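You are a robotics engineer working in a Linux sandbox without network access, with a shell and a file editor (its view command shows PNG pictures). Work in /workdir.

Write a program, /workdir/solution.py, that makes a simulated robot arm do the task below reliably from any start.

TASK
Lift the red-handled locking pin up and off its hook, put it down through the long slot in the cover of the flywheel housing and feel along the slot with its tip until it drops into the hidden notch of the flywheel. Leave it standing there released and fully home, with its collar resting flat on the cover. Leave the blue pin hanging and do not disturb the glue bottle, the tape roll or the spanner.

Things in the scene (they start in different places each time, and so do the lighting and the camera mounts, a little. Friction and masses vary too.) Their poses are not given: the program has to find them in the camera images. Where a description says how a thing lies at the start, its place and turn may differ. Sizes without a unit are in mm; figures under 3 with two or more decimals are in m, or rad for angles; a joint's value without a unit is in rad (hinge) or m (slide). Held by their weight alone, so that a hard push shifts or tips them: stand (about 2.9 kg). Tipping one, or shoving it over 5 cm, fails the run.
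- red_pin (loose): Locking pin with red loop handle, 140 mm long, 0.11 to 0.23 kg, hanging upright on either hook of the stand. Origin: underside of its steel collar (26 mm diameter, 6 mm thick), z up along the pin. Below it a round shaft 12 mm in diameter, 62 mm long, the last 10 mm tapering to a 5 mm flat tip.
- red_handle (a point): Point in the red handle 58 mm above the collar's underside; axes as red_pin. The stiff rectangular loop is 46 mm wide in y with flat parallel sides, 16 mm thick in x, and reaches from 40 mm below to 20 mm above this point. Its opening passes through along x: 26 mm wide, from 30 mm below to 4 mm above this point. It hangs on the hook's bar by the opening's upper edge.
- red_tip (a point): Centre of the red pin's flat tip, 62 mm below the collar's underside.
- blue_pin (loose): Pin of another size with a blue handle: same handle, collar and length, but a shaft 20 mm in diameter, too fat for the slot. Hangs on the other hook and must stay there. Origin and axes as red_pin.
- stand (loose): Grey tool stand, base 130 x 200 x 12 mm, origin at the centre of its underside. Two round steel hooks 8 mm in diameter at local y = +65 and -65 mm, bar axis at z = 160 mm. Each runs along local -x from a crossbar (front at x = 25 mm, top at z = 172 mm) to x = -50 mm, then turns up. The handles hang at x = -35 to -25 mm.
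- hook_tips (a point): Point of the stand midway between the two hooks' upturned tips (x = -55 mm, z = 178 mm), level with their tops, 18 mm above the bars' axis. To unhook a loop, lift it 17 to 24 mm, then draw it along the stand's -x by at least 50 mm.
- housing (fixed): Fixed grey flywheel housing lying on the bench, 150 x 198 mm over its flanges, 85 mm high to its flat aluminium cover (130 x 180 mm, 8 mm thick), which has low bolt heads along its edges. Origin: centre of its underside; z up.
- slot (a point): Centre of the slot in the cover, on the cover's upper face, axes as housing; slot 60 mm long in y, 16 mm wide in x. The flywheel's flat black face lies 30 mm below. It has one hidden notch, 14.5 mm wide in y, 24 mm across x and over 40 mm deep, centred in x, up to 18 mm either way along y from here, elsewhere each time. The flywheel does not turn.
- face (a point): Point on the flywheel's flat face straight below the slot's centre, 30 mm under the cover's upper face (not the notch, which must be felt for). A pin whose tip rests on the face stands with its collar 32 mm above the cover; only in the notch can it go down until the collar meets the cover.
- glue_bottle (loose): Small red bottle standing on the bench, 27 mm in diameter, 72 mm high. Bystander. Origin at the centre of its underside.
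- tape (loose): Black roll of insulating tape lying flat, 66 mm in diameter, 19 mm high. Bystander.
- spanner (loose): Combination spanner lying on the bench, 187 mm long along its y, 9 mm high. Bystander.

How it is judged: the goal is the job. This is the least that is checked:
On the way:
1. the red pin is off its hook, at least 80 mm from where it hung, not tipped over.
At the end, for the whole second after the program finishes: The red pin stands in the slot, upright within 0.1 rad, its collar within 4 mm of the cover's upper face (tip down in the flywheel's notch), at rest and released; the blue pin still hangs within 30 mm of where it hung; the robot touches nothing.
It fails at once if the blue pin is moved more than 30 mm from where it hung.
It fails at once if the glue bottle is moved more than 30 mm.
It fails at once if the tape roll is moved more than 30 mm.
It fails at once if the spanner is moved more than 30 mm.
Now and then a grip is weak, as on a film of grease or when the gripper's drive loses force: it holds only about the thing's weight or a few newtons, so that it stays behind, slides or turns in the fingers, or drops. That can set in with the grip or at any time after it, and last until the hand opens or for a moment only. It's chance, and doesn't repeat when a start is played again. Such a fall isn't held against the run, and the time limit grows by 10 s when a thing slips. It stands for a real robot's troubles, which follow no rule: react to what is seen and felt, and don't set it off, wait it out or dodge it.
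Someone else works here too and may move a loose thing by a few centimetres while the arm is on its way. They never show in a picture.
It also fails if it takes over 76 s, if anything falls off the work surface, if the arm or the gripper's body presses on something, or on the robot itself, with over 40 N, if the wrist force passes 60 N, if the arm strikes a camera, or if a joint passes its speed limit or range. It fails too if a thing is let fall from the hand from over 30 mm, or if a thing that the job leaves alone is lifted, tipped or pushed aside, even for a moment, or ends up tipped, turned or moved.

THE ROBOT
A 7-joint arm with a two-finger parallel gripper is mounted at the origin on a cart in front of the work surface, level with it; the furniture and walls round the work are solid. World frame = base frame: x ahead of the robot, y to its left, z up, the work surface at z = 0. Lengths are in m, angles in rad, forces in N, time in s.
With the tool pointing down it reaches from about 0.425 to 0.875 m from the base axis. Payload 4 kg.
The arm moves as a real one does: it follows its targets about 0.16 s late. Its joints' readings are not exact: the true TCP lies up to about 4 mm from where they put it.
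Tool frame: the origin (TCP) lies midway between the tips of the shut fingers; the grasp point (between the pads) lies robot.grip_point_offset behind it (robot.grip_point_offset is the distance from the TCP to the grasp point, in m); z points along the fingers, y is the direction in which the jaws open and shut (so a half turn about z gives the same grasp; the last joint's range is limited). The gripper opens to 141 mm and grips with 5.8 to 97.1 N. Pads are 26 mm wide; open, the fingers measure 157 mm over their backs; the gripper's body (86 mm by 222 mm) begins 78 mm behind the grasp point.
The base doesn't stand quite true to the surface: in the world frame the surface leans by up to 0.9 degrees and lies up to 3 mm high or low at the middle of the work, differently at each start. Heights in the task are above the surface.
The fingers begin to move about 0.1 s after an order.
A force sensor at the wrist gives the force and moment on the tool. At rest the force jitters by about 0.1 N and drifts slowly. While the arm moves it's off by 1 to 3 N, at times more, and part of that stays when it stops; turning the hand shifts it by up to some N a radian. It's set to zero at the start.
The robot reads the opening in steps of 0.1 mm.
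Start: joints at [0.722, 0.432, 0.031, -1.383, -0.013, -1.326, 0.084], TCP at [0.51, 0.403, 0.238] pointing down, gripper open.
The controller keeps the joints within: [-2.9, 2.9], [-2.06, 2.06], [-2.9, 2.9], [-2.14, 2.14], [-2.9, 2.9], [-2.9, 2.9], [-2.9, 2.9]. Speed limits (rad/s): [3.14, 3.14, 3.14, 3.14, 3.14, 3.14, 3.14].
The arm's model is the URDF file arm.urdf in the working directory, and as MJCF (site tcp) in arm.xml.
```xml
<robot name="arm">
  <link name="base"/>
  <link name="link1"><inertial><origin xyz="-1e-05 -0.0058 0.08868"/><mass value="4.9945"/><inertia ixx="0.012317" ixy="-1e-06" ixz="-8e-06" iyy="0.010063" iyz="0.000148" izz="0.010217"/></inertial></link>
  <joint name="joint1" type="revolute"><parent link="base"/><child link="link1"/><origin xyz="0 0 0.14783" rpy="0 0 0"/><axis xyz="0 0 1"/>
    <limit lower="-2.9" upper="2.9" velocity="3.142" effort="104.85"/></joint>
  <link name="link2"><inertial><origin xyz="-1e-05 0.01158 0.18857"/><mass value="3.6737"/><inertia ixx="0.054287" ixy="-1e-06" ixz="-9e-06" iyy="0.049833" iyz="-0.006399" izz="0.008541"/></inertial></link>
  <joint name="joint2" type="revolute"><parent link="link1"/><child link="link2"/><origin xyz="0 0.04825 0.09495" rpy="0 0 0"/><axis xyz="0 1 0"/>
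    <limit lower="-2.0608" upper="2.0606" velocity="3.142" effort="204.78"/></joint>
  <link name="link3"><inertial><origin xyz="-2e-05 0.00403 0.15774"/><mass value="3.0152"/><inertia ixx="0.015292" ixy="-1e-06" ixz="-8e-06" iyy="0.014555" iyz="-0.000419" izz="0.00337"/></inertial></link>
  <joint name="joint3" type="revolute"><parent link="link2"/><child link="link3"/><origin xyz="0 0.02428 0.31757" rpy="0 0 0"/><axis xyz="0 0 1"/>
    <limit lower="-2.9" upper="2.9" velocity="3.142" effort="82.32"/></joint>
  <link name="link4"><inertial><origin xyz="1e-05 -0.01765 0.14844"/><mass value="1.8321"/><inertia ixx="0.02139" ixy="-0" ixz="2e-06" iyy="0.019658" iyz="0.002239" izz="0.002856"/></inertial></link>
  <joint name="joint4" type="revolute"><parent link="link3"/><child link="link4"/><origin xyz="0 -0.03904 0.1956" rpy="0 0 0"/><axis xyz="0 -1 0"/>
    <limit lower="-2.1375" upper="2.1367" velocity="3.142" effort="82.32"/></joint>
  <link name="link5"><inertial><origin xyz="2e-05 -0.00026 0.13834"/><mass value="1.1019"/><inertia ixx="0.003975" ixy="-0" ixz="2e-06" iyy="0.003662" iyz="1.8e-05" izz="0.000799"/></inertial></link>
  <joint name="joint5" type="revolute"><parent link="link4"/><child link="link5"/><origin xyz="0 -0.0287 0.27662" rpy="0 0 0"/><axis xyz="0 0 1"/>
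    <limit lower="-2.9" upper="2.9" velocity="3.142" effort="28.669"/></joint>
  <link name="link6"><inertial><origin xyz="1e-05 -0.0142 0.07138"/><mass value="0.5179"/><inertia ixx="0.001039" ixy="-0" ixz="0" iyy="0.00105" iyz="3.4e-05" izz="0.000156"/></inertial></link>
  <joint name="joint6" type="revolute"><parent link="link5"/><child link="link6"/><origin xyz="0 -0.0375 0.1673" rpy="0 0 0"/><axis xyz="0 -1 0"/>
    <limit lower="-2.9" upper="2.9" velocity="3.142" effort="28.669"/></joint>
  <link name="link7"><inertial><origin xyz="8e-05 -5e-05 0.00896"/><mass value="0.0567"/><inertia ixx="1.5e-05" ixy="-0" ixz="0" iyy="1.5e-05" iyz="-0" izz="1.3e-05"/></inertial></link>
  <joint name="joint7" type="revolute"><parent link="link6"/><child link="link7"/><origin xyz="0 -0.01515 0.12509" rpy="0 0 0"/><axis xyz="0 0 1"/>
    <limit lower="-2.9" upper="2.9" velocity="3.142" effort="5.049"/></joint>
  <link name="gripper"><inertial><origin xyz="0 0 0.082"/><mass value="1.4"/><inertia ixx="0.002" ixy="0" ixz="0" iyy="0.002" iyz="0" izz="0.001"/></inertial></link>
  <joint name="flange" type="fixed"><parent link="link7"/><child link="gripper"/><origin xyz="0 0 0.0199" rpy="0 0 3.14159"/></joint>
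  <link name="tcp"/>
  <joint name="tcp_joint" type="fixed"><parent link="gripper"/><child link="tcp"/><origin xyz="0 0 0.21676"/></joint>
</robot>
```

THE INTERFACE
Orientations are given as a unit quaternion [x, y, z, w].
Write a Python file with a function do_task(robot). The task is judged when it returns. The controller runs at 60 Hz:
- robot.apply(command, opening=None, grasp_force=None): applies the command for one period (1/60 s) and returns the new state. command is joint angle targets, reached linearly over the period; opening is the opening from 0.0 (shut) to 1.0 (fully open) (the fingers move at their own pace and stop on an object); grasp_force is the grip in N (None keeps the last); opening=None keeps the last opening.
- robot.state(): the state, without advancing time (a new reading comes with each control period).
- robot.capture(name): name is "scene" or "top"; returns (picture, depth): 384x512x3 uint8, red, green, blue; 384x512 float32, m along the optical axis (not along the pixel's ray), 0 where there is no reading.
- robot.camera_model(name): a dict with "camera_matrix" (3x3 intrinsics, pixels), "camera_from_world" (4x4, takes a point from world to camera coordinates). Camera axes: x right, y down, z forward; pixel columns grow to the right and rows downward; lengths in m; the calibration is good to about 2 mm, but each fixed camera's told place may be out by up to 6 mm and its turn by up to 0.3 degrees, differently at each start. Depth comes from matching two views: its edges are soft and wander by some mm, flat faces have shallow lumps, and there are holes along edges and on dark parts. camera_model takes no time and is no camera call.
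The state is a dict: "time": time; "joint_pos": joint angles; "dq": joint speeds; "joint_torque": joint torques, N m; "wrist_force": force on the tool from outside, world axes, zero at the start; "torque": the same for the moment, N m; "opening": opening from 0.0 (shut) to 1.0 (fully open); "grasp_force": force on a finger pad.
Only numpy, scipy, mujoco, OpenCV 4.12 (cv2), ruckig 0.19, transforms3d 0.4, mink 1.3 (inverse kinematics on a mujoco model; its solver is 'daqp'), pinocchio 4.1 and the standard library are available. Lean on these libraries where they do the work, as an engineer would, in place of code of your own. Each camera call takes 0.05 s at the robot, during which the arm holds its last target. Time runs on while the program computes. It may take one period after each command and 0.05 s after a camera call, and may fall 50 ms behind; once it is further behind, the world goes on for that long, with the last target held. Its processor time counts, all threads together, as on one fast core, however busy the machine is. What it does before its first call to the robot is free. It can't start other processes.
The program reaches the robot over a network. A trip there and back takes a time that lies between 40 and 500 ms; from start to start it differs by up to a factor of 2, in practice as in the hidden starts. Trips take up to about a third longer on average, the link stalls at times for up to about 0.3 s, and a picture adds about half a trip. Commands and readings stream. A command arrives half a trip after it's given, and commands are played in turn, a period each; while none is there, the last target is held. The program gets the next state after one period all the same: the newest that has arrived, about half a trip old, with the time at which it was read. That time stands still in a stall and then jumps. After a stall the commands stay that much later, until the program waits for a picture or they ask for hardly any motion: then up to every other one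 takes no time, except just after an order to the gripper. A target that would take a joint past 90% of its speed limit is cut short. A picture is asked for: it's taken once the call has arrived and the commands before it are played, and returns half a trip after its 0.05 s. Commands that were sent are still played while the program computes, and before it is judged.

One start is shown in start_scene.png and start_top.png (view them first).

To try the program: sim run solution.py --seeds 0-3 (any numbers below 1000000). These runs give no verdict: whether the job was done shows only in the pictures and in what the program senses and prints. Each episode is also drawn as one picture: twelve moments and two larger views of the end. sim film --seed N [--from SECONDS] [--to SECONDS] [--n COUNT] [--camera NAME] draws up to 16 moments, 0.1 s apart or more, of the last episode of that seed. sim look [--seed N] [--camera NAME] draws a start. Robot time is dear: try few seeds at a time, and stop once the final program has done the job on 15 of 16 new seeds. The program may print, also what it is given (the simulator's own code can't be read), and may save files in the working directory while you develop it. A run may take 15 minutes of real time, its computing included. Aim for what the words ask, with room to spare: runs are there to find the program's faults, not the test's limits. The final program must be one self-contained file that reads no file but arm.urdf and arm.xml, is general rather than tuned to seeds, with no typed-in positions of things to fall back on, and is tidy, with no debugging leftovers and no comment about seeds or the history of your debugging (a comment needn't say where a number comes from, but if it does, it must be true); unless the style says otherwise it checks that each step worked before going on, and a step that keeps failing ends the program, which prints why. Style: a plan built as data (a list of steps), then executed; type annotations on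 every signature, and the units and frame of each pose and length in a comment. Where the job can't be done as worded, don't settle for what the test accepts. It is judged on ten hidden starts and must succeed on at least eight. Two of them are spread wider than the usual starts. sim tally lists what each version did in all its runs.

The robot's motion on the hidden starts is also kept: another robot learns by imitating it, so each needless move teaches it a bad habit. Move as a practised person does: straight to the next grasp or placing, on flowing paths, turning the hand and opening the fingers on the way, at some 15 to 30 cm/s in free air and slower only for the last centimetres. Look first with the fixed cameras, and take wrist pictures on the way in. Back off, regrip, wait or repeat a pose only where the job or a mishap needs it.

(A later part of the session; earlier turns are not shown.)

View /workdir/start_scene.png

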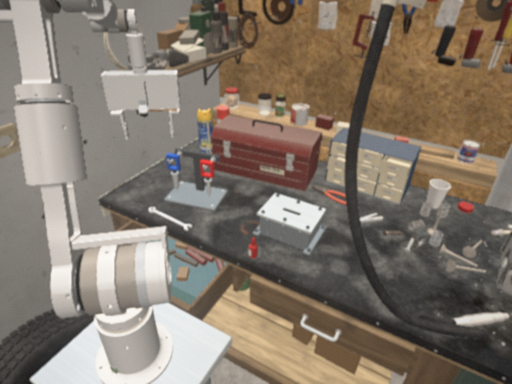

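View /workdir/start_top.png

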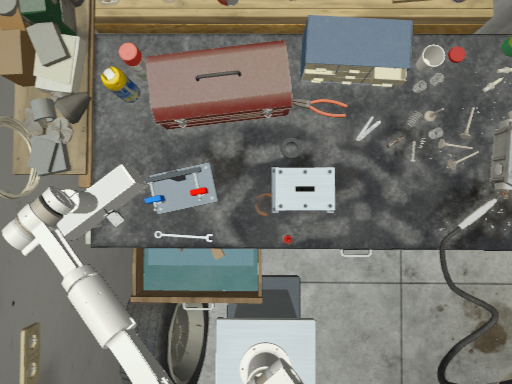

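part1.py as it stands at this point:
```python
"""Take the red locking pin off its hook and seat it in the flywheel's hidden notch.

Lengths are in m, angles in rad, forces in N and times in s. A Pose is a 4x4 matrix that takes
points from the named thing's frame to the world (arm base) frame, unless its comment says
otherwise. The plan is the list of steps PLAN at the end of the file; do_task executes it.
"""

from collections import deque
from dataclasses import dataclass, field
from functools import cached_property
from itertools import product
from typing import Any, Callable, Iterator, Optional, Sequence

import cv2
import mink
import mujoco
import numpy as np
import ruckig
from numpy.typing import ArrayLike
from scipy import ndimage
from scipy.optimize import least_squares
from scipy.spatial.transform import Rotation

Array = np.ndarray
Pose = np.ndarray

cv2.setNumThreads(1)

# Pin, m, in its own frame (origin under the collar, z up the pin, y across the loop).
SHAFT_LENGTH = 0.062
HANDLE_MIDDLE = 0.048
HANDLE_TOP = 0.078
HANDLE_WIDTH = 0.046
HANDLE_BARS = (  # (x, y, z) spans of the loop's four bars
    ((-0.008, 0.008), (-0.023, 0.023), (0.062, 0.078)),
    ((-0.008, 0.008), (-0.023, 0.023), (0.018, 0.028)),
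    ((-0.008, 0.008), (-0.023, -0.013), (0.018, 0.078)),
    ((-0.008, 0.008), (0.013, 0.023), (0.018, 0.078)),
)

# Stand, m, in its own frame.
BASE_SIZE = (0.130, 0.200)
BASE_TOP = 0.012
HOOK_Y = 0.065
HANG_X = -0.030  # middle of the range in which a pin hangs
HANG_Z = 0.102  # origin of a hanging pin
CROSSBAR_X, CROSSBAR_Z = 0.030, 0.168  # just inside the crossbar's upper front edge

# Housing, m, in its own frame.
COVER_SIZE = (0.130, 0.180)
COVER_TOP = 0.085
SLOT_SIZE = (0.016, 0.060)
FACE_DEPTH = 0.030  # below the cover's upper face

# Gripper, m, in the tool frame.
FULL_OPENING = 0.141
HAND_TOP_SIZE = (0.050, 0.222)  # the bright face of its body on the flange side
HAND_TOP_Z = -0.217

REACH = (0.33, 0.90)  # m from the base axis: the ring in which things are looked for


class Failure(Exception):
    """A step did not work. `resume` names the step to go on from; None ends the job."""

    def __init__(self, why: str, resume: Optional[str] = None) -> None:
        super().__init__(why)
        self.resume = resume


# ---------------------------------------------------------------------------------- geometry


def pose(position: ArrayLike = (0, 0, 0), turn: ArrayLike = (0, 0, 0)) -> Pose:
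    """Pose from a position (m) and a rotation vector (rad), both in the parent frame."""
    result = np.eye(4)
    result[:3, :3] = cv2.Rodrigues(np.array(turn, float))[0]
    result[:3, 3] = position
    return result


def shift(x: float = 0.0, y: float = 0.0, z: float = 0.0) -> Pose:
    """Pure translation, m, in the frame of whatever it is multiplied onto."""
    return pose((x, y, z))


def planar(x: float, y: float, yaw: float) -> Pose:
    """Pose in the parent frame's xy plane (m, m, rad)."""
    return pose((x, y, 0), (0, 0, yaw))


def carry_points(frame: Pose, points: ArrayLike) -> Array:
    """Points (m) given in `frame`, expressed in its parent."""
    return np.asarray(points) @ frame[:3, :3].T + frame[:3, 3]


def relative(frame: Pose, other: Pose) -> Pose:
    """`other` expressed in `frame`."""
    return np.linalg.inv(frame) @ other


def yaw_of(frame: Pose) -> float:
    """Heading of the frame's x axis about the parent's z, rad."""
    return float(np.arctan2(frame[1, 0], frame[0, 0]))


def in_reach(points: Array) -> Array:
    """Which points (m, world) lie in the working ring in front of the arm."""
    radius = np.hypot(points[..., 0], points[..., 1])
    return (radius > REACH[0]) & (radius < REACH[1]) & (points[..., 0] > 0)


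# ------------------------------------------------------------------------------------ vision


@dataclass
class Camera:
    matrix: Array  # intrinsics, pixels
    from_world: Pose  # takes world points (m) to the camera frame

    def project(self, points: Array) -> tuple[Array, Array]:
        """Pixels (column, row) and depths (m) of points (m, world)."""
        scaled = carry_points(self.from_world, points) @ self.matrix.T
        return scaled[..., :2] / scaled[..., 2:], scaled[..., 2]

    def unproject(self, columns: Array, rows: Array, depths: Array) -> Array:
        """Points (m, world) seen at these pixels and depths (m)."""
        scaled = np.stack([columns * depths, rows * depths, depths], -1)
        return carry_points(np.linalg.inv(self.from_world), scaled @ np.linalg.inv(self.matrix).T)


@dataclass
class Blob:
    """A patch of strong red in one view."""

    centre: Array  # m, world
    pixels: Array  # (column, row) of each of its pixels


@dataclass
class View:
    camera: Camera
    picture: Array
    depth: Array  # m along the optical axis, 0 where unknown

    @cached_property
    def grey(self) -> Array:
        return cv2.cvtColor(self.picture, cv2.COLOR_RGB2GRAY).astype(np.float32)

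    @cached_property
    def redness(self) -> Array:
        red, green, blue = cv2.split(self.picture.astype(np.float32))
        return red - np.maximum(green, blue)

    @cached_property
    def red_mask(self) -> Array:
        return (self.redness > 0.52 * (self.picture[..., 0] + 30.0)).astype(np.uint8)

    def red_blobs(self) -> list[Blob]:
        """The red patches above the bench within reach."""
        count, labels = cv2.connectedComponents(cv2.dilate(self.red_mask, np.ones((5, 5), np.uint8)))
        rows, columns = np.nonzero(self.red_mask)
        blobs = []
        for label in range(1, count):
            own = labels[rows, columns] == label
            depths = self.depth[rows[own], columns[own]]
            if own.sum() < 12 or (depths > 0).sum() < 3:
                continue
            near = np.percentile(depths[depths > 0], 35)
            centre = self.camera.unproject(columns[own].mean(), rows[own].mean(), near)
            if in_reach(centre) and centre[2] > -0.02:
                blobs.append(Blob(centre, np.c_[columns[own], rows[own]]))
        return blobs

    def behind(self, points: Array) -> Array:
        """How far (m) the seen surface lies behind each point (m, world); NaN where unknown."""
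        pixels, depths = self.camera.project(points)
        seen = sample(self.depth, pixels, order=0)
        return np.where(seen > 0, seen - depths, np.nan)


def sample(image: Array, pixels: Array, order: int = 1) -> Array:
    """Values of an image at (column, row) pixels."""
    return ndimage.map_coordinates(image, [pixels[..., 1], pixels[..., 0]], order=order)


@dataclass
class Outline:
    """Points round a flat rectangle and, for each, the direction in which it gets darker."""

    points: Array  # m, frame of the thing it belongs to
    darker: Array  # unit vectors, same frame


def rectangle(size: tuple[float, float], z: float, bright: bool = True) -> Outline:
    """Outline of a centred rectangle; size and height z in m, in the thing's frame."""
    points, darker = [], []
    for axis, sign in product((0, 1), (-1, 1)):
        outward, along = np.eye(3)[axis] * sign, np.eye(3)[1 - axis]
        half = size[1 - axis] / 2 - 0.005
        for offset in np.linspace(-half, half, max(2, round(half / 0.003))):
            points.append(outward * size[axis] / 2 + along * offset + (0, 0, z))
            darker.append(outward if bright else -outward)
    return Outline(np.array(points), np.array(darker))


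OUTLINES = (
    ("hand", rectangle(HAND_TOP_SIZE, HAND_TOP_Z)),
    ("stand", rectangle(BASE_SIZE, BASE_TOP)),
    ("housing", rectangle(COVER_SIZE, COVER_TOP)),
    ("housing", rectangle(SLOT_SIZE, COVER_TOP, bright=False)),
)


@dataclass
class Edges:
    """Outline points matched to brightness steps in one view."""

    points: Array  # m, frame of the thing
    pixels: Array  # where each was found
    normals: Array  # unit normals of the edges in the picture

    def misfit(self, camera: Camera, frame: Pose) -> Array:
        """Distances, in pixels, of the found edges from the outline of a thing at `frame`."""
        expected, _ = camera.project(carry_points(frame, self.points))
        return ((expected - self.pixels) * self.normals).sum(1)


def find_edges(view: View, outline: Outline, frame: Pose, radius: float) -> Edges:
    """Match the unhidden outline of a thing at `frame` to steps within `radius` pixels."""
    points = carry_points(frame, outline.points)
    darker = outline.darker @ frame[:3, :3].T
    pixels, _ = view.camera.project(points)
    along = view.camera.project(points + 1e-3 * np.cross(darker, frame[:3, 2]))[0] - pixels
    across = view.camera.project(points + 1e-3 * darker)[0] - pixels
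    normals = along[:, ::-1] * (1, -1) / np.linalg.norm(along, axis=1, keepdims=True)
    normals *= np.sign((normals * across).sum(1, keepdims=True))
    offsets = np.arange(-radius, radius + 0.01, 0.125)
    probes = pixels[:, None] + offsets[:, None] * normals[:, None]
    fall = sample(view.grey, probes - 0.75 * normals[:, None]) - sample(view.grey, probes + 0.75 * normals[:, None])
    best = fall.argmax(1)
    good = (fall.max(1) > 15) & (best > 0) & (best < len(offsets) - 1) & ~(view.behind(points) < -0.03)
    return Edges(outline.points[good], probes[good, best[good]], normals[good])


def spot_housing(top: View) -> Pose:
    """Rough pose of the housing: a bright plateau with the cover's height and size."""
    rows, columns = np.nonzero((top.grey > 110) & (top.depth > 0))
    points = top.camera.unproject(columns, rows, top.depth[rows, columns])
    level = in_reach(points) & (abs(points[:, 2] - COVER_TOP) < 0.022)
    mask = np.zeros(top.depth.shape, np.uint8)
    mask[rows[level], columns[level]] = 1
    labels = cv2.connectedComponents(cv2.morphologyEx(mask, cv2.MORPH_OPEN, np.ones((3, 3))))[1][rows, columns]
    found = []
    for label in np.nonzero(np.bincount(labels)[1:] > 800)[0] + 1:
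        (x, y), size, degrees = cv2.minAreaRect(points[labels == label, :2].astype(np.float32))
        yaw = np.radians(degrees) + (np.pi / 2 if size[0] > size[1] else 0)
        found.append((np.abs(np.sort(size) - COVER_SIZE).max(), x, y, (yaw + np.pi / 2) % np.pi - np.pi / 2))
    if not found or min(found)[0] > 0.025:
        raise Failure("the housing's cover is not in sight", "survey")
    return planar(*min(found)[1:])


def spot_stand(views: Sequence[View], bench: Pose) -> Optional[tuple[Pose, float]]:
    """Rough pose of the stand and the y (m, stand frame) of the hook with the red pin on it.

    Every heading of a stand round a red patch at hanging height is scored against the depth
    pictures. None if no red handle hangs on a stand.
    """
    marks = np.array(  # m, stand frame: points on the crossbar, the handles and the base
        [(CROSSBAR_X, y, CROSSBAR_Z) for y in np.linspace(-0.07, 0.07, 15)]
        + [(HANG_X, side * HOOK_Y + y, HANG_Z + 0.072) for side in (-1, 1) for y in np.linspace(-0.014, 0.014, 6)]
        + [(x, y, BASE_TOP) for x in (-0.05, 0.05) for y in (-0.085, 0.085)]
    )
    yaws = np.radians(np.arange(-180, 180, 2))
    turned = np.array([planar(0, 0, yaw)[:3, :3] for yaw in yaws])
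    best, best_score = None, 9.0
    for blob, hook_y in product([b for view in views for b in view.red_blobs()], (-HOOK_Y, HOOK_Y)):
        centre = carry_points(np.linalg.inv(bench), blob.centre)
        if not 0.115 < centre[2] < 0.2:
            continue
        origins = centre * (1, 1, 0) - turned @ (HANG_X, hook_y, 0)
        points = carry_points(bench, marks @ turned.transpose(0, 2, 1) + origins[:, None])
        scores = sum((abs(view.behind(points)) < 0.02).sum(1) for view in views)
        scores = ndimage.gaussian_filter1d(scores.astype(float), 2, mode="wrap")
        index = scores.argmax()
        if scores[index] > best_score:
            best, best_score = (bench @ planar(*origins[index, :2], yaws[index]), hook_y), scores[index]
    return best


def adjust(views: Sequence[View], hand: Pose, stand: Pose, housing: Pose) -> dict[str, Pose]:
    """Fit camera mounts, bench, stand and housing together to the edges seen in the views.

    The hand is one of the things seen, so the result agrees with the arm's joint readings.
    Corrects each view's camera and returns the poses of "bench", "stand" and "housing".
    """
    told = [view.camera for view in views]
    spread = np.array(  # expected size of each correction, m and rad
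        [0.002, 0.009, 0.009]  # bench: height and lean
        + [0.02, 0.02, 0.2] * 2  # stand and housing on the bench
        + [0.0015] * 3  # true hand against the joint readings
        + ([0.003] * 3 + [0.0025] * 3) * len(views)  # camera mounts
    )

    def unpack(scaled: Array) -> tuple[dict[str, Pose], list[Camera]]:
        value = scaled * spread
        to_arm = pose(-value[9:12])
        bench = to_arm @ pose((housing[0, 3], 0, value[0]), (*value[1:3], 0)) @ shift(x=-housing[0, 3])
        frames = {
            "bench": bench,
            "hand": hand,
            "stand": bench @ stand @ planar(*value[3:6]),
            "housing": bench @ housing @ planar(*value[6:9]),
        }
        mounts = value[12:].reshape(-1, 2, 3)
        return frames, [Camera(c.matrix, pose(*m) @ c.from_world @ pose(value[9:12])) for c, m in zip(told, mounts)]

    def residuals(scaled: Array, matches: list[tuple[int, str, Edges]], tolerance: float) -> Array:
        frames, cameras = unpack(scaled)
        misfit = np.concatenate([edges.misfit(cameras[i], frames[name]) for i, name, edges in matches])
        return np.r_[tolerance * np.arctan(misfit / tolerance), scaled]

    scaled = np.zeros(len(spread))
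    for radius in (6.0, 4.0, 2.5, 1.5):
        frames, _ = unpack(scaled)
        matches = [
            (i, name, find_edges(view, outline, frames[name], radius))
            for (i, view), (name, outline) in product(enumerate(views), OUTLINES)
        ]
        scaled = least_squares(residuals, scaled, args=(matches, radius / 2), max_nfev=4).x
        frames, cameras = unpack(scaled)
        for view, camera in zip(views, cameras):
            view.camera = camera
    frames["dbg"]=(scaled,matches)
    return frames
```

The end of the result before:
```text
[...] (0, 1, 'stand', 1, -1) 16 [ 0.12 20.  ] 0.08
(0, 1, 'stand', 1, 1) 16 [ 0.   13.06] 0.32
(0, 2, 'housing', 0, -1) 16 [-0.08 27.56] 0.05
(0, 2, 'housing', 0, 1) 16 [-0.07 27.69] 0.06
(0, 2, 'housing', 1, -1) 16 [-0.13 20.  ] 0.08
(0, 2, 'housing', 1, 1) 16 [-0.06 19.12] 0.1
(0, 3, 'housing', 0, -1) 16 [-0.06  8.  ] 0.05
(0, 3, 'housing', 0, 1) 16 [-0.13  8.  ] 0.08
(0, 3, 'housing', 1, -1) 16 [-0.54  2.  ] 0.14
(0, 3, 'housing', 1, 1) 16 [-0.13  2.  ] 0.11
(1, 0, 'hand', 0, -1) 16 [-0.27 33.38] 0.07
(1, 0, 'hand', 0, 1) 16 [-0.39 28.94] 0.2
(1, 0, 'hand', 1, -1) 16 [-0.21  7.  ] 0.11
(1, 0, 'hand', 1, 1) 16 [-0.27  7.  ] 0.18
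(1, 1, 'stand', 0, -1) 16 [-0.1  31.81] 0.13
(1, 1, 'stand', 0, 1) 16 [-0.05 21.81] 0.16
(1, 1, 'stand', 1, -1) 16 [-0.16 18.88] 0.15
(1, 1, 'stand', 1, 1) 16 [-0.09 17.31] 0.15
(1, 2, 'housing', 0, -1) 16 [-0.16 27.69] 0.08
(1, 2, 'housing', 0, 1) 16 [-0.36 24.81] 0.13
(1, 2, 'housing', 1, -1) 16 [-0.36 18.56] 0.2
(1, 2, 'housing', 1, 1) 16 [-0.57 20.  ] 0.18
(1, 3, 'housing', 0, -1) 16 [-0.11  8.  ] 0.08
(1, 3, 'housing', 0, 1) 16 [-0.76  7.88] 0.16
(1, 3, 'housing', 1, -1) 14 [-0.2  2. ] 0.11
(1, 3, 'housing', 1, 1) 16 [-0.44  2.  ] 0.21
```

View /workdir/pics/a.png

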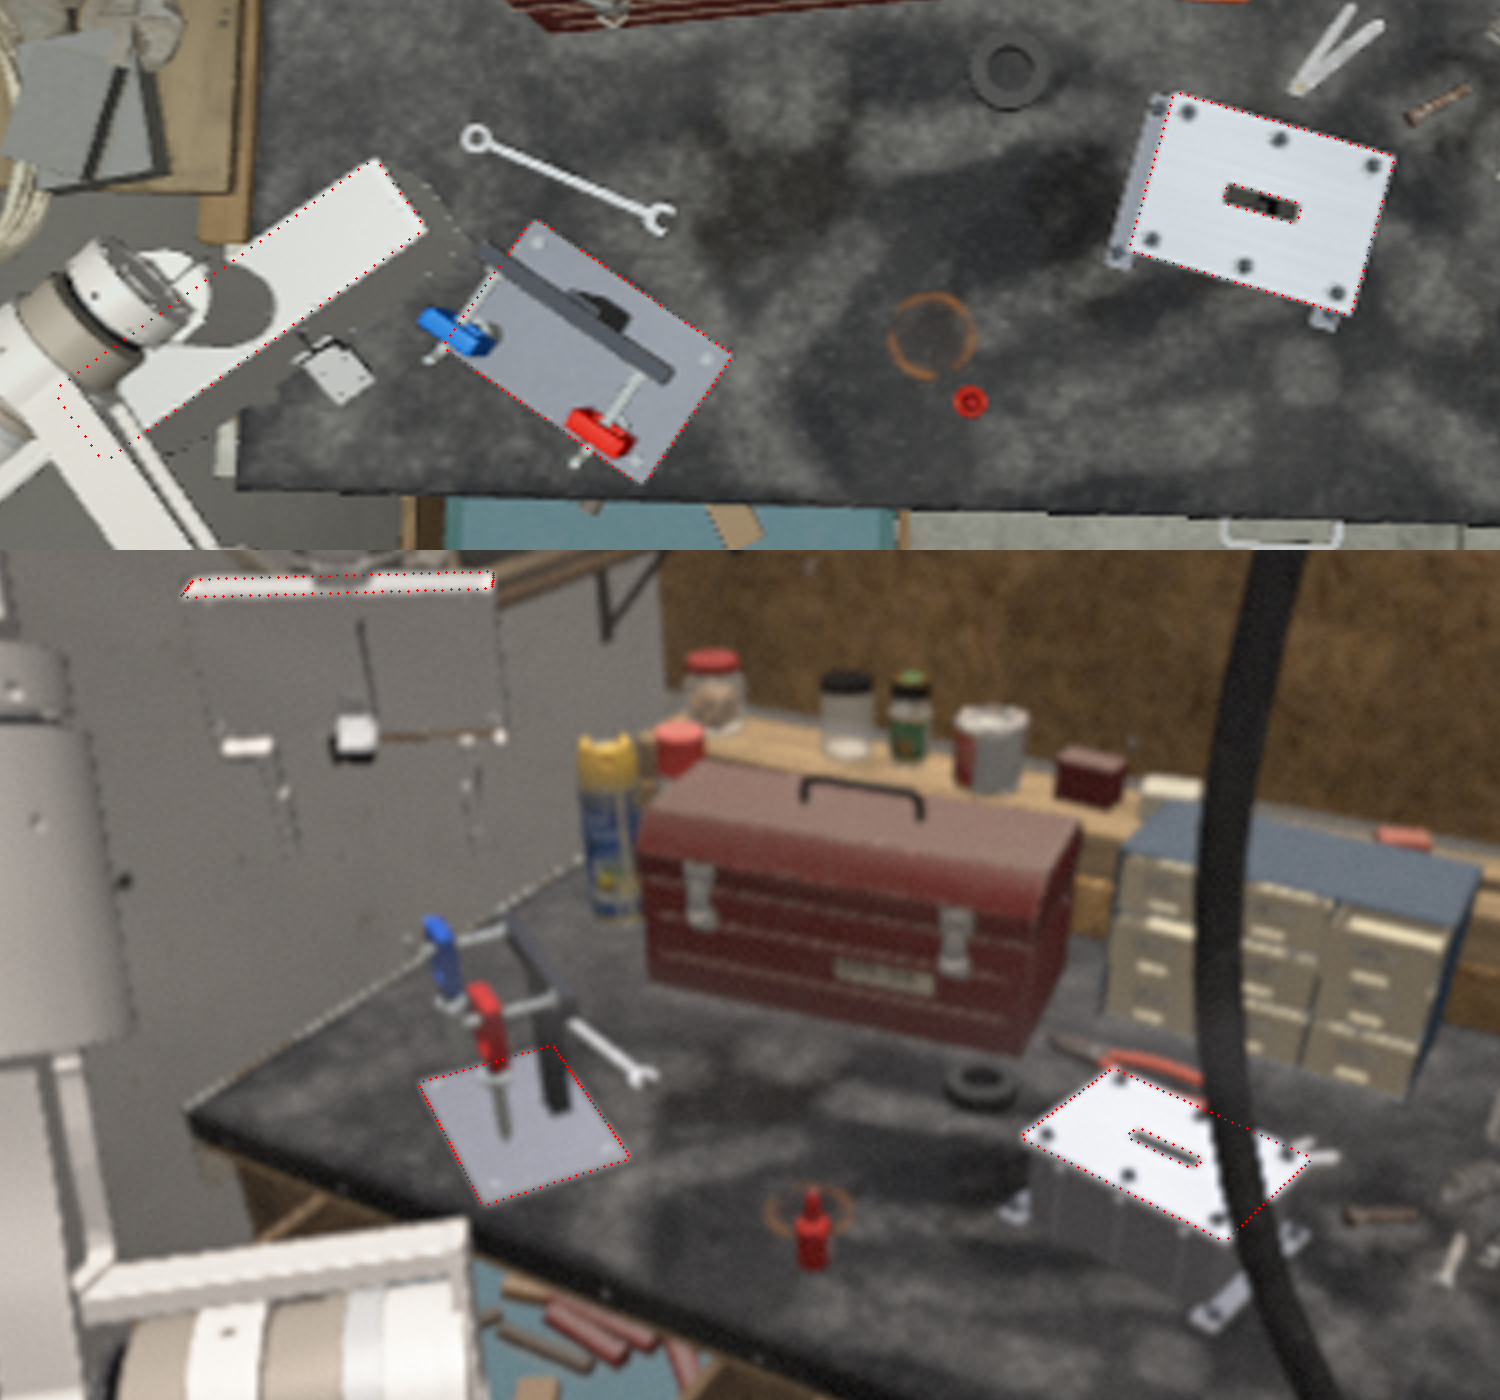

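```bash
cd /workdir; sed -i 's/frames\["dbg"\]=(scaled,matches)/frames["dbg"]=(scaled,matches);frames["un"]=unpack/' part1.py; cat > t2.py <<'E'
exec(open('t1.py').read().split('S=[]')[0])
names='hx hy hz hoffx ft fs kt ks cxt cyt cxs cys bt bs basez'.split();sp=np.array([.005,.005,.005,.002,.01,.01,.05,.05,2,2,2,2,.5,.5,.003])
Js=[]
for d in D:
    V=[View(Camera(d[n+'_m']['camera_matrix'],d[n+'_m']['camera_from_world']),*d[n][0]) for n in('top','scene')]
    h=spot_housing(V[0]);s,hy=spot_stand(V,np.eye(4));F=adjust(V,fk(d['state']['joint_pos']),s,h);sc,M=F['dbg']
    def res(x):
        fr,C=F['un'](x[:24]);g=x[24:]*sp;o=[]
        for i,n,e in M[:7]:
            P=e.points.copy()
            if n=='hand':P=P*[1+g[0]/.05,1+g[1]/.222,1]+[g[3],0,g[2]]
            if n=='stand':P[:,2]+=g[14]
            c=carry_points(C[i].from_world@fr[n],P);u=c[:,:2]/c[:,2:];u=u*(1+g[4+i]+g[6+i]*(u**2).sum(1,keepdims=True))
            K=C[i].matrix;p=u*K[0,0]+K[:2,2]+g[8+2*i:10+2*i]
            o.append(((p-e.pixels)*e.normals).sum(1)+g[12+i])
        return np.concatenate(o)
    x=np.r_[sc,np.zeros(15)];r=res(x);J=np.array([(res(x+1e-3*e)-r)/1e-3 for e in np.eye(39)]).T
    Js.append((J,r-J@x))
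for use in (names,'hx hy hz bt bs'.split(),'hx hy hz bt bs ft fs'.split(),'hx hy hz bt bs kt ks'.split(),'hx hy hz bt bs basez'.split()):
    idx=[names.index(u) for u in use];n=len(D);A=[];b=[]
    for k,(J,r) in enumerate(Js):
        a=np.zeros((len(r),24*n+len(idx)));a[:,24*k:24*k+24]=J[:,:24];a[:,24*n:]=J[:,24:][:,idx];A.append(a);b.append(r)
    A=np.vstack(A)*2;b=np.concatenate(b)*2;w=np.ones(len(b))
    for _ in range(4):
        x=-np.linalg.solve(A.T@(A*w[:,None])+np.eye(A.shape[1]),A.T@(b*w));r=A@x+b;w=1/(1+r**2)
    print(np.log1p(r**2).sum().round(),(x@x).round(),{u:round(float(v),4) for u,v in zip(use,x[24*n:]*sp[idx])});X=x[:24*n].reshape(n,24);print(X.mean(0));print(X.std(0))
    print('slope x',-X[:,2]*9);print('slope y',X[:,1]*9)
E
python t2.py
```

```text
1657.0 153.0 {'hx': 0.0027, 'hy': -0.0011, 'hz': 0.0016, 'hoffx': -0.0058, 'ft': -0.0071, 'fs': -0.0075, 'kt': 0.0918, 'ks': 0.0197, 'cxt': -1.4971, 'cyt': -2.3374, 'cxs': -0.058, 'cys': -1.9825, 'bt': 0.0794, 'bs': 0.2717, 'basez': -0.004}
[-0.09  0.11 -0.46 -0.36  0.09 -0.07 -0.45 -0.09 -0.02 -0.02 -0.19 -0.01  0.35 -0.37  0.04  0.02  0.24 -0.36 -0.22  0.37 -0.35 -0.01  0.72  0.12]
[0.6  0.62 0.92 0.19 0.19 0.12 0.15 0.17 0.12 0.43 0.36 0.43 0.51 0.64 0.54 0.63 0.46 0.73 0.59 0.7  0.57 0.4  0.64 0.64]
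slope x [12.95 10.69 -2.68  5.14 -1.01 -4.19 12.26 -8.29 -5.4   5.17 -2.4  -1.14 19.37 18.88  4.51  2.67]
slope y [-0.7   7.75 -2.61  5.81  5.23 -2.95  7.82 -1.71 -3.18 -5.01 -4.49  2.97 -7.28 -4.13 11.87  6.08]
1932.0 150.0 {'hx': 0.003, 'hy': -0.0001, 'hz': -0.0003, 'bt': 0.0184, 'bs': 0.308}
[-0.02 -0.49 -0.67 -0.04  0.22 -0.07 -0.11  0.14 -0.01 -0.1  -0.27  0.    0.2  -0.43  0.27  0.11  0.19  0.5  -0.06  0.19 -0.73  0.05  0.66  0.63]
[0.62 0.66 0.94 0.18 0.23 0.13 0.17 0.15 0.12 0.39 0.36 0.44 0.51 0.7  0.55 0.57 0.48 0.65 0.59 0.58 0.55 0.45 0.61 0.71]
slope x [15.23 10.72 -0.78  5.01  0.87 -0.96 14.21 -6.3  -3.54  7.45  1.21 -0.96 22.22 22.4   3.58  6.26]
slope y [ -5.18   2.08  -7.28  -1.25   0.13  -8.43   4.96  -5.61 -10.67 -11.35  -9.43  -2.44 -11.87 -12.14   6.15   1.7 ]
1933.0 146.0 {'hx': 0.003, 'hy': -0.0001, 'hz': -0.0006, 'bt': 0.0313, 'bs': 0.3122, 'ft': -0.0014, 'fs': 0.0004}
[ 0.08 -0.51 -0.67 -0.03  0.22 -0.07 -0.11  0.14 -0.01 -0.05 -0.21  0.    0.19 -0.44 -0.02  0.07  0.19  0.46 -0.11  0.23 -0.52  0.01  0.7   0.65]
[0.62 0.66 0.95 0.18 0.23 0.13 0.17 0.15 0.12 0.4  0.36 0.44 0.51 0.7  0.55 0.58 0.48 0.65 0.59 0.58 0.56 0.45 0.61 0.71]
slope x [15.27 10.57 -0.84  4.97  0.78 -1.02 14.1  -6.41 -3.56  7.35  1.15 -0.98 22.43 22.36  3.41  6.27]
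slope y [ -5.35   1.87  -7.51  -1.5   -0.1   -8.5    4.69  -5.86 -10.93 -11.49  -9.61  -2.73 -11.9  -12.36   6.     1.64]
1785.0 178.0 {'hx': 0.0031, 'hy': -0.002, 'hz': 0.001, 'bt': -0.0186, 'bs': 0.2814, 'kt': 0.0685, 'ks': 0.019}
[-0.31 -0.37 -0.71 -0.06  0.3  -0.08 -0.16  0.23 -0.02 -0.03 -0.61 -0.    0.52 -0.38  0.88  0.35  0.39  0.12  0.31  0.06 -0.83  0.07  0.88  0.09]
[0.66 0.66 0.94 0.18 0.22 0.13 0.18 0.15 0.12 0.43 0.36 0.46 0.5  0.64 0.55 0.61 0.45 0.72 0.6  0.63 0.57 0.41 0.64 0.65]
slope x [15.74 11.21 -0.25  6.5   0.79 -0.75 14.09 -6.54 -3.01  7.61  1.43  0.29 22.76 22.68  3.86  6.4 ]
slope y [ -4.34   2.98  -7.18   1.78   0.71  -8.01   5.66  -5.45  -6.17 -10.61  -9.53   0.02 -10.62 -11.11   6.72   1.92]
1874.0 152.0 {'hx': 0.003, 'hy': 0.0001, 'hz': 0.0011, 'bt': 0.0406, 'bs': 0.281, 'basez': -0.003}
[-0.03  0.06 -0.8  -0.03  0.22 -0.07 -0.12  0.14 -0.01 -0.05 -0.13 -0.    0.05 -0.52  0.31  0.05  0.21  0.31 -0.18  0.15 -0.68  0.43  0.69  0.87]
[0.59 0.65 0.9  0.18 0.23 0.13 0.17 0.15 0.12 0.39 0.36 0.41 0.51 0.7  0.55 0.57 0.49 0.63 0.59 0.6  0.53 0.44 0.61 0.69]
slope x [15.46 13.45  0.61  6.63  3.13 -0.94 16.33 -4.07 -2.1   8.07  1.6   0.7  20.97 23.01  6.87  5.72]
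slope y [-0.72  7.7  -1.69  3.2   5.57 -3.13  8.52 -0.63 -7.13 -5.33 -3.56  1.21 -8.19 -4.92 11.92  6.09]
```

```bash
cd /workdir; python - <<'E'
s=open('part1.py').read()
s=s[:s.index('def adjust(')]
s=s.replace('HAND_TOP_SIZE = (0.050','HAND_TOP_SIZE = (0.053').replace('SLOT_SIZE = (0.016, 0.060)\n','')
s=s.replace(', bright: bool = True','').replace('outward if bright else -outward','outward').replace('Outline of a centred rectangle','Outline of a bright, centred rectangle')
a=s.index('OUTLINES = (');b=s.index('@dataclass\nclass Edges')
s=s[:a]+'''OUTLINES = {
    "hand": rectangle(HAND_TOP_SIZE, HAND_TOP_Z),
    "stand": rectangle(BASE_SIZE, BASE_TOP),
    "housing": rectangle(COVER_SIZE, COVER_TOP),
}


'''+s[b:]
s+='''def robust_step(misfit: Callable[[Array], Array], start: Array, tolerance: float) -> Array:
    """Minimise a nearly linear misfit (pixels), ignoring outliers; parameters have unit priors."""
    base = misfit(start)
    slope = approx_fprime(start, misfit, 1e-3).reshape(len(base), len(start))
    value = start
    for scale in np.geomspace(4 * tolerance, tolerance, 6):
        weights = 2 / (1 + ((base + slope @ (value - start)) / scale) ** 2) ** 2
        weighted = slope.T * weights
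        value = np.linalg.solve(weighted @ slope + np.eye(len(start)), weighted @ (slope @ start - base))
    return value


def adjust(views: Sequence[View], hand: Pose, stand: Pose, housing: Pose) -> dict[str, Pose]:
    """Fit camera mounts, bench, stand and housing together to the edges seen in the views.

    The hand is one of the things seen, so the result agrees with the arm's joint readings.
    Corrects each view's camera and returns the poses of "bench", "stand" and "housing".
    """
    told = [view.camera for view in views]
    spread = np.array(  # expected size of each correction, m and rad
        [0.002, 0.006, 0.006]  # bench: height and lean
        + [0.02, 0.02, 0.2] * 2  # stand and housing on the bench
        + [0.0015] * 3  # true hand against the joint readings
        + ([0.003] * 3 + [0.0025] * 3) * len(views)  # camera mounts
        + [0.3] * len(views)  # glow round bright faces, pixels
    )

    def unpack(scaled: Array) -> tuple[dict[str, Pose], list[Camera], Array]:
        value = scaled * spread
        pivot = housing[0, 3]
        bench = pose(-value[9:12]) @ pose((pivot, 0, value[0]), (*value[1:3], 0)) @ shift(x=-pivot)
        frames = {
            "bench": bench,
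            "hand": hand,
            "stand": bench @ stand @ planar(*value[3:6]),
            "housing": bench @ housing @ planar(*value[6:9]),
        }
        mounts = value[12 : -len(views)].reshape(-1, 2, 3)
        cameras = [Camera(c.matrix, pose(*m) @ c.from_world @ pose(value[9:12])) for c, m in zip(told, mounts)]
        return frames, cameras, value[-len(views) :]

    def misfit(scaled: Array) -> Array:
        frames, cameras, glow = unpack(scaled)
        return np.concatenate([edges.misfit(cameras[i], frames[name]) + glow[i] for i, name, edges in matches])

    solution = np.zeros(len(spread))
    fitted = unpack(solution)[0]
    for radius in (6.0, 3.0, 1.5):
        matches = [
            (i, name, find_edges(view, OUTLINES[name], fitted[name], radius))
            for (i, view), name in product(enumerate(views), OUTLINES)
        ]
        solution = robust_step(misfit, solution, radius / 2)
        fitted, corrected, _ = unpack(solution)
        for view, camera in zip(views, corrected):
            view.camera = camera
    return fitted


def fit_stand(views: Sequence[View], stand: Pose) -> tuple[Pose, int]:
    """Slide a rough stand pose over the bench onto its base's edges; also counts those that agree."""
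    spread = np.array([0.02, 0.02, 0.2])  # m, m, rad

    def misfit(scaled: Array) -> Array:
        moved = stand @ planar(*(scaled * spread))
        return np.concatenate([edges.misfit(view.camera, moved) for view, edges in zip(views, matches)])

    for radius in (5.0, 3.0, 1.5):
        matches = [find_edges(view, OUTLINES["stand"], stand, radius) for view in views]
        stand = stand @ planar(*(robust_step(misfit, np.zeros(3), radius / 2) * spread))
    return stand, int((abs(misfit(np.zeros(3))) < 0.8).sum())


class HandlePatch:
    """The red part of a view near a point, to compare with the outline of a handle."""

    HALF = 20  # pixels
    ZOOM = 6
    BARS = np.array([list(product(*bar)) for bar in HANDLE_BARS])

    def __init__(self, view: View, centre: Array, hand: Optional[Pose] = None) -> None:
        """`centre` in m, world. If `hand` grips the handle, its nearer finger hides a part."""
        self.camera = view.camera
        pixel, depth = view.camera.project(centre)
        limit = np.array(view.depth.shape[::-1]) - 2 * self.HALF
        self.corner = np.clip(np.round(pixel).astype(int) - self.HALF, 0, limit)
        window = tuple(slice(start, start + 2 * self.HALF) for start in self.corner[::-1])
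        seen_depth = view.depth[window]
        mask = view.red_mask[window] & ((seen_depth == 0) | (abs(seen_depth - depth) < 0.08))
        self.red_pixels = int(mask.sum())
        full = np.median(view.redness[window][mask > 0]) if self.red_pixels else 1.0
        self.seen = self.blur(np.clip(view.redness[window] / full, 0, 1) * cv2.dilate(mask, np.ones((3, 3))), 0.6)
        self.finger = None
        if hand is not None:
            side = np.sign(np.linalg.inv(view.camera.from_world @ hand)[1, 3])
            self.finger = carry_points(hand, np.array(list(product(*FINGER))) * (1, side, 1))

    @staticmethod
    def blur(image: Array, sigma: float) -> Array:
        return cv2.GaussianBlur(image.astype(np.float32), (0, 0), sigma)

    def draw(self, canvas: Array, corners: Array, value: int) -> None:
        """Paint the outline of a box with these corners (m, world)."""
        pixels = (self.camera.project(corners)[0] - self.corner + 0.5) * self.ZOOM - 0.5
        cv2.fillConvexPoly(canvas, cv2.convexHull(np.round(pixels * 16).astype(np.int32)), value, shift=4)

    def expected(self, pin: Pose) -> Array:
        """How red each pixel would be with the pin at this pose, 0 to 1."""
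        canvas = np.zeros((2 * self.HALF * self.ZOOM,) * 2, np.uint8)
        for corners in carry_points(pin, self.BARS):
            self.draw(canvas, corners, 255)
        if self.finger is not None:
            self.draw(canvas, self.finger, 0)
        return self.blur(cv2.resize(canvas, self.seen.shape, interpolation=cv2.INTER_AREA) / 255, 0.9)


def fit_pin(patches: Sequence[HandlePatch], pin: Pose, spread: ArrayLike) -> tuple[Pose, float]:
    """Move a rough pin pose until its handle covers the red in the patches.

    `spread` says how far it may be off along and about its own axes at the handle's middle
    (m, rad; 0 = known). Also returns the misfit, from 0 (perfect) to 1 (no overlap).
    """
    free = np.diag(spread)[np.nonzero(spread)]

    def moved(scaled: Array) -> Pose:
        return pin @ shift(z=HANDLE_MIDDLE) @ pose(*(scaled @ free).reshape(2, 3)) @ shift(z=-HANDLE_MIDDLE)

    def misfit(scaled: Array) -> Array:
        trial = moved(scaled)
        return np.concatenate([(p.expected(trial) - p.seen).ravel() for p in patches] + [0.5 * scaled])

    def slope(scaled: Array) -> Array:
        steps = np.repeat((0.001, 0.04), 3)[np.nonzero(spread)] / free.sum(1)
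        return np.array([(misfit(scaled + s) - misfit(scaled - s)) / (2 * s.sum()) for s in np.diag(steps)]).T

    fitted = moved(least_squares(misfit, np.zeros(len(free)), slope, max_nfev=10, ftol=0.01).x)
    expected = np.array([p.expected(fitted) for p in patches])
    seen = np.array([p.seen for p in patches])
    return fitted, float(((expected - seen) ** 2).sum() / ((expected**2 + seen**2).sum() + 1e-6))


def handle_of(pin: Pose) -> Array:
    """Middle of the pin's handle, m, in the frame the pose is given in."""
    return carry_points(pin, (0, 0, HANDLE_MIDDLE))
'''
s=s.replace('import least_squares','import approx_fprime, least_squares').replace('HAND_TOP_Z = -0.217\n','HAND_TOP_Z = -0.217\nFINGER = ((-0.012, 0.012), (0.023, 0.031), (-0.090, 0.0))  # spans of one finger on the handle\n')
open('part1.py','w').write(s)
E
cat > part2.py <<'E'


# ------------------------------------------------------------------------------------ motion

PERIOD = 1 / 60
ACCELERATION = 0.9  # m/s^2
JERK = 7.0  # m/s^3
TURN_RADIUS = 0.2  # m: a turn of the hand is timed like a move of this length per rad


@dataclass
class Leg:
    """A straight move of the tool."""

    goal: Pose
    speed: float  # m/s
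    overlap: float = 0.0  # s by which it starts before the last leg ends, rounding the corner


def glide(start: Pose, legs: Sequence[Leg]) -> Iterator[Pose]:
    """Tool poses, one per period, along jerk-limited legs that flow into each other."""
    moves, previous, end, last_begin = [], start, 0.0, 0.0
    for leg in legs:
        offset = leg.goal[:3, 3] - previous[:3, 3]
        turn = Rotation.from_matrix(leg.goal[:3, :3] @ previous[:3, :3].T).as_rotvec()
        length = max(np.linalg.norm(offset), TURN_RADIUS * np.linalg.norm(turn), 1e-6)
        request, timing = ruckig.InputParameter(1), ruckig.Trajectory(1)
        request.current_position, request.target_position = [0.0], [length]
        request.max_velocity, request.max_acceleration, request.max_jerk = [leg.speed], [ACCELERATION], [JERK]
        ruckig.Ruckig(1).calculate(request, timing)
        last_begin = max(last_begin, end - leg.overlap)
        end = max(end, last_begin + timing.duration)
        moves.append((last_begin, timing, offset / length, turn / length))
        previous = leg.goal
    for time in np.arange(PERIOD, end + PERIOD, PERIOD):
        tool = start.copy()
        for begin, timing, offset, turn in moves:
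            done = timing.at_time(float(np.clip(time - begin, 0, timing.duration)))[0][0]
            tool[:3, 3] += done * offset
            tool[:3, :3] = pose(turn=done * turn)[:3, :3] @ tool[:3, :3]
        yield tool


class Arm:
    """Streams tool poses to the robot and keeps its latest readings."""

    def __init__(self, robot: Any) -> None:
        self.robot = robot
        model = mujoco.MjModel.from_xml_path("arm.xml")
        self.commanded, self.measured = mink.Configuration(model), mink.Configuration(model)
        self.reach_task = mink.FrameTask("tcp", "site", position_cost=1.0, orientation_cost=0.3)
        self.elbow_task = mink.PostureTask(model, cost=[0, 0, 0.02, 0, 0, 0, 0], gain=0.02)
        self.limits = [
            mink.ConfigurationLimit(model, min_distance_from_limits=0.03),
            mink.VelocityLimit(model, {f"joint{i}": 2.2 for i in range(1, 8)}),
        ]
        self.state = robot.state()
        self.commanded.update(self.state["joint_pos"])
        self.elbow_task.set_target(self.state["joint_pos"])
        self.target = self.tool  # the tool pose last ordered
        self.forces = deque([self.state["wrist_force"]], maxlen=3)
        self.gap, self.grip = FULL_OPENING, GRIP_FORCE  # ordered opening (m) and grip (N)

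    @property
    def tool(self) -> Pose:
        """The tool's pose by the latest joint readings."""
        self.measured.update(self.state["joint_pos"])
        return self.measured.get_transform_frame_to_world("tcp", "site").as_matrix()

    @property
    def force(self) -> Array:
        """Lightly smoothed force on the tool, N, world axes."""
        return np.mean(self.forces, axis=0)

    @property
    def opening(self) -> float:
        """Gap between the fingers, m."""
        return self.state["opening"] * FULL_OPENING

    def step(self, tool: Pose) -> None:
        """Order a tool pose for one period."""
        self.target = tool
        self.reach_task.set_target(mink.SE3.from_matrix(tool))
        tasks = [self.reach_task, self.elbow_task]
        speeds = mink.solve_ik(self.commanded, tasks, PERIOD, "daqp", damping=1e-7, limits=self.limits)
        self.commanded.integrate_inplace(speeds, PERIOD)
        self.state = self.robot.apply(self.commanded.q, self.gap / FULL_OPENING, self.grip)
        self.forces.append(self.state["wrist_force"])

    def move(self, legs: Sequence[Leg], watch: Optional[Callable[[], None]] = None) -> None:
        """Follow the legs, calling `watch` each period; it raises Failure to break off."""
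        for tool in glide(self.target, legs):
            self.step(tool)
            if watch:
                watch()

    def hold(self, seconds: float, until: Optional[Callable[[], bool]] = None) -> bool:
        """Keep the last target for at most this long; True as soon as `until` holds."""
        for _ in range(round(seconds / PERIOD)):
            if until and until():
                return True
            self.step(self.target)
        return False
E
cat > rec.py <<'E'

import pickle, time as _t
class Rec:
    def __init__(s, r):
        s.r=r; s.log=[]; s.pics=[]; s.grip_point_offset=r.grip_point_offset; s.notes=[]
    def apply(s,c,o=None,g=None):
        st=s.r.apply(c,o,g); s.log.append((np.array(c),o,st)); return st
    def state(s): return s.r.state()
    def camera_model(s,n): return s.r.camera_model(n)
    def capture(s,n):
        p=s.r.capture(n); s.pics.append((n,len(s.log),s.r.state(),p)); return p
_do=do_task
def do_task(robot):
    global REC
    REC=r=Rec(robot)
    try: _do(r)
    finally:
        M={n:robot.camera_model(n) for n in('top','scene')}
        name='data/r_%06d.pkl'%(int(abs(M['top']['camera_from_world'][1,3])*1e9)%1000000)
        print(name); pickle.dump(dict(log=r.log,pics=r.pics,M=M,notes=r.notes),open(name,'wb'))
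E
cat > exp.py <<'E'
GRIP_FORCE=40.
def do_task(robot):
    np.set_printoptions(precision=4,suppress=True)
    arm=Arm(robot)
    V=[]
    for n in('top','scene'):
        m=robot.camera_model(n);V.append(View(Camera(m['camera_matrix'],m['camera_from_world']),*robot.capture(n)))
    h=spot_housing(V[0]);s,hy=spot_stand(V,np.eye(4));F=adjust(V,arm.tool,s,h)
    pin=pose(carry_points(F['stand'],(HANG_X,hy,HANG_Z)),(0,0,yaw_of(F['stand'])))
    pin,mis=fit_pin([HandlePatch(v,handle_of(pin)) for v in V],pin,(.005,.003,.002,0,0,0))
    print(relative(F['stand'],pin)[:3,3],mis);REC.notes.append((F,pin,[(v.camera.matrix,v.camera.from_world) for v in V]))
    DOWN=pose(turn=(np.pi,0,0));G=shift(z=.044-.0115)@DOWN
    g=pin@G;arm.gap=.08
    arm.move([Leg(shift(z=.075)@g,.28)]);arm.hold(.2);robot.capture('scene');robot.capture('top')
    arm.move([Leg(g,.15)]);arm.hold(.1);arm.gap=0;arm.hold(1.);robot.capture('scene')
    arm.move([Leg(shift(z=.0205)@g,.1)]);arm.hold(.3);robot.capture('scene')
    a=pin@shift(x=-.055,z=.0205)@G
    S=pose(carry_points(F['housing'],(0,-.016,COVER_TOP)),(0,0,yaw_of(F['housing'])))
    at=lambda x,y,z:S@shift(x,y,z+SHAFT_LENGTH)@G
    arm.move([Leg(a,.12),Leg(shift(z=.06)@a,.2,.15),Leg(at(0,0,.03),.28,.2),Leg(at(0,0,.008),.1,.2)]);arm.hold(.3);robot.capture('scene');robot.capture('top')
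    f0=arm.force;z=.008;y=0
    while z>-.064 and np.linalg.norm(arm.force-f0)<3:
        z-=.012/60;arm.step(at(0,0,z))
    print('contact',z,arm.state['time']);arm.hold(.6)
    while y<.036 and z>-.036 and np.linalg.norm((arm.force-f0)[:2])<10:
        f=arm.force-f0;z+=np.clip((f[2]-4)*.0005,-.004,.004)/60
        y+=.012/60;arm.step(at(0,y,z))
    arm.hold(.4)
E
cat part1.py part2.py exp.py rec.py > dev.py; sim run dev.py --seeds 1-1
cat > show.py <<'E'
import sys,pickle,mujoco,numpy as np
from part1 import *
np.set_printoptions(precision=1,suppress=True,linewidth=200,floatmode='fixed',sign=' ')
m=mujoco.MjModel.from_xml_path('arm.xml');dd=mujoco.MjData(m)
def fk(q):
    dd.qpos[:]=q;mujoco.mj_kinematics(m,dd);T=np.eye(4);T[:3,3]=dd.site_xpos[0];T[:3,:3]=dd.site_xmat[0].reshape(3,3);return T
if __name__=='__main__':
    d=pickle.load(open(sys.argv[1],'rb'));a,b,k=float(sys.argv[2]),float(sys.argv[3]),int(sys.argv[4])
    H=d['notes'][0][0][sys.argv[5]]
    for c,o,s in d['log'][::k]:
        if a<=s['time']<=b:
            tip=lambda q:(relative(H,fk(q))@shift(z=.0945))[:3,3]*1000-[0,0,85*(sys.argv[5]=='housing')]
            print('%.2f'%s['time'],tip(c),tip(s['joint_pos']),'F',s['wrist_force']@H[:3,:3],'M',10*s['torque']@H[:3,:3],'%.1f %.1f'%(s['opening']*141,s['grasp_force']))
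E
```

```text
seed 1: ran (17.44 s, 0.05 s of it while the program computed)
  peaks (forces smoothed over 0.04 s; joint_speed as a share of its limit): {'wrist_N': 17.58, 'joint_speed': 0.16}
  printed:
    [-0.0293  0.0638  0.106 ] 0.04721022769808769
    contact -0.03179999999999991 12.025
    data/r_874658.pkl
seed 1 drawn, picture: /workdir/pics/film_17_1.png
1 run
```

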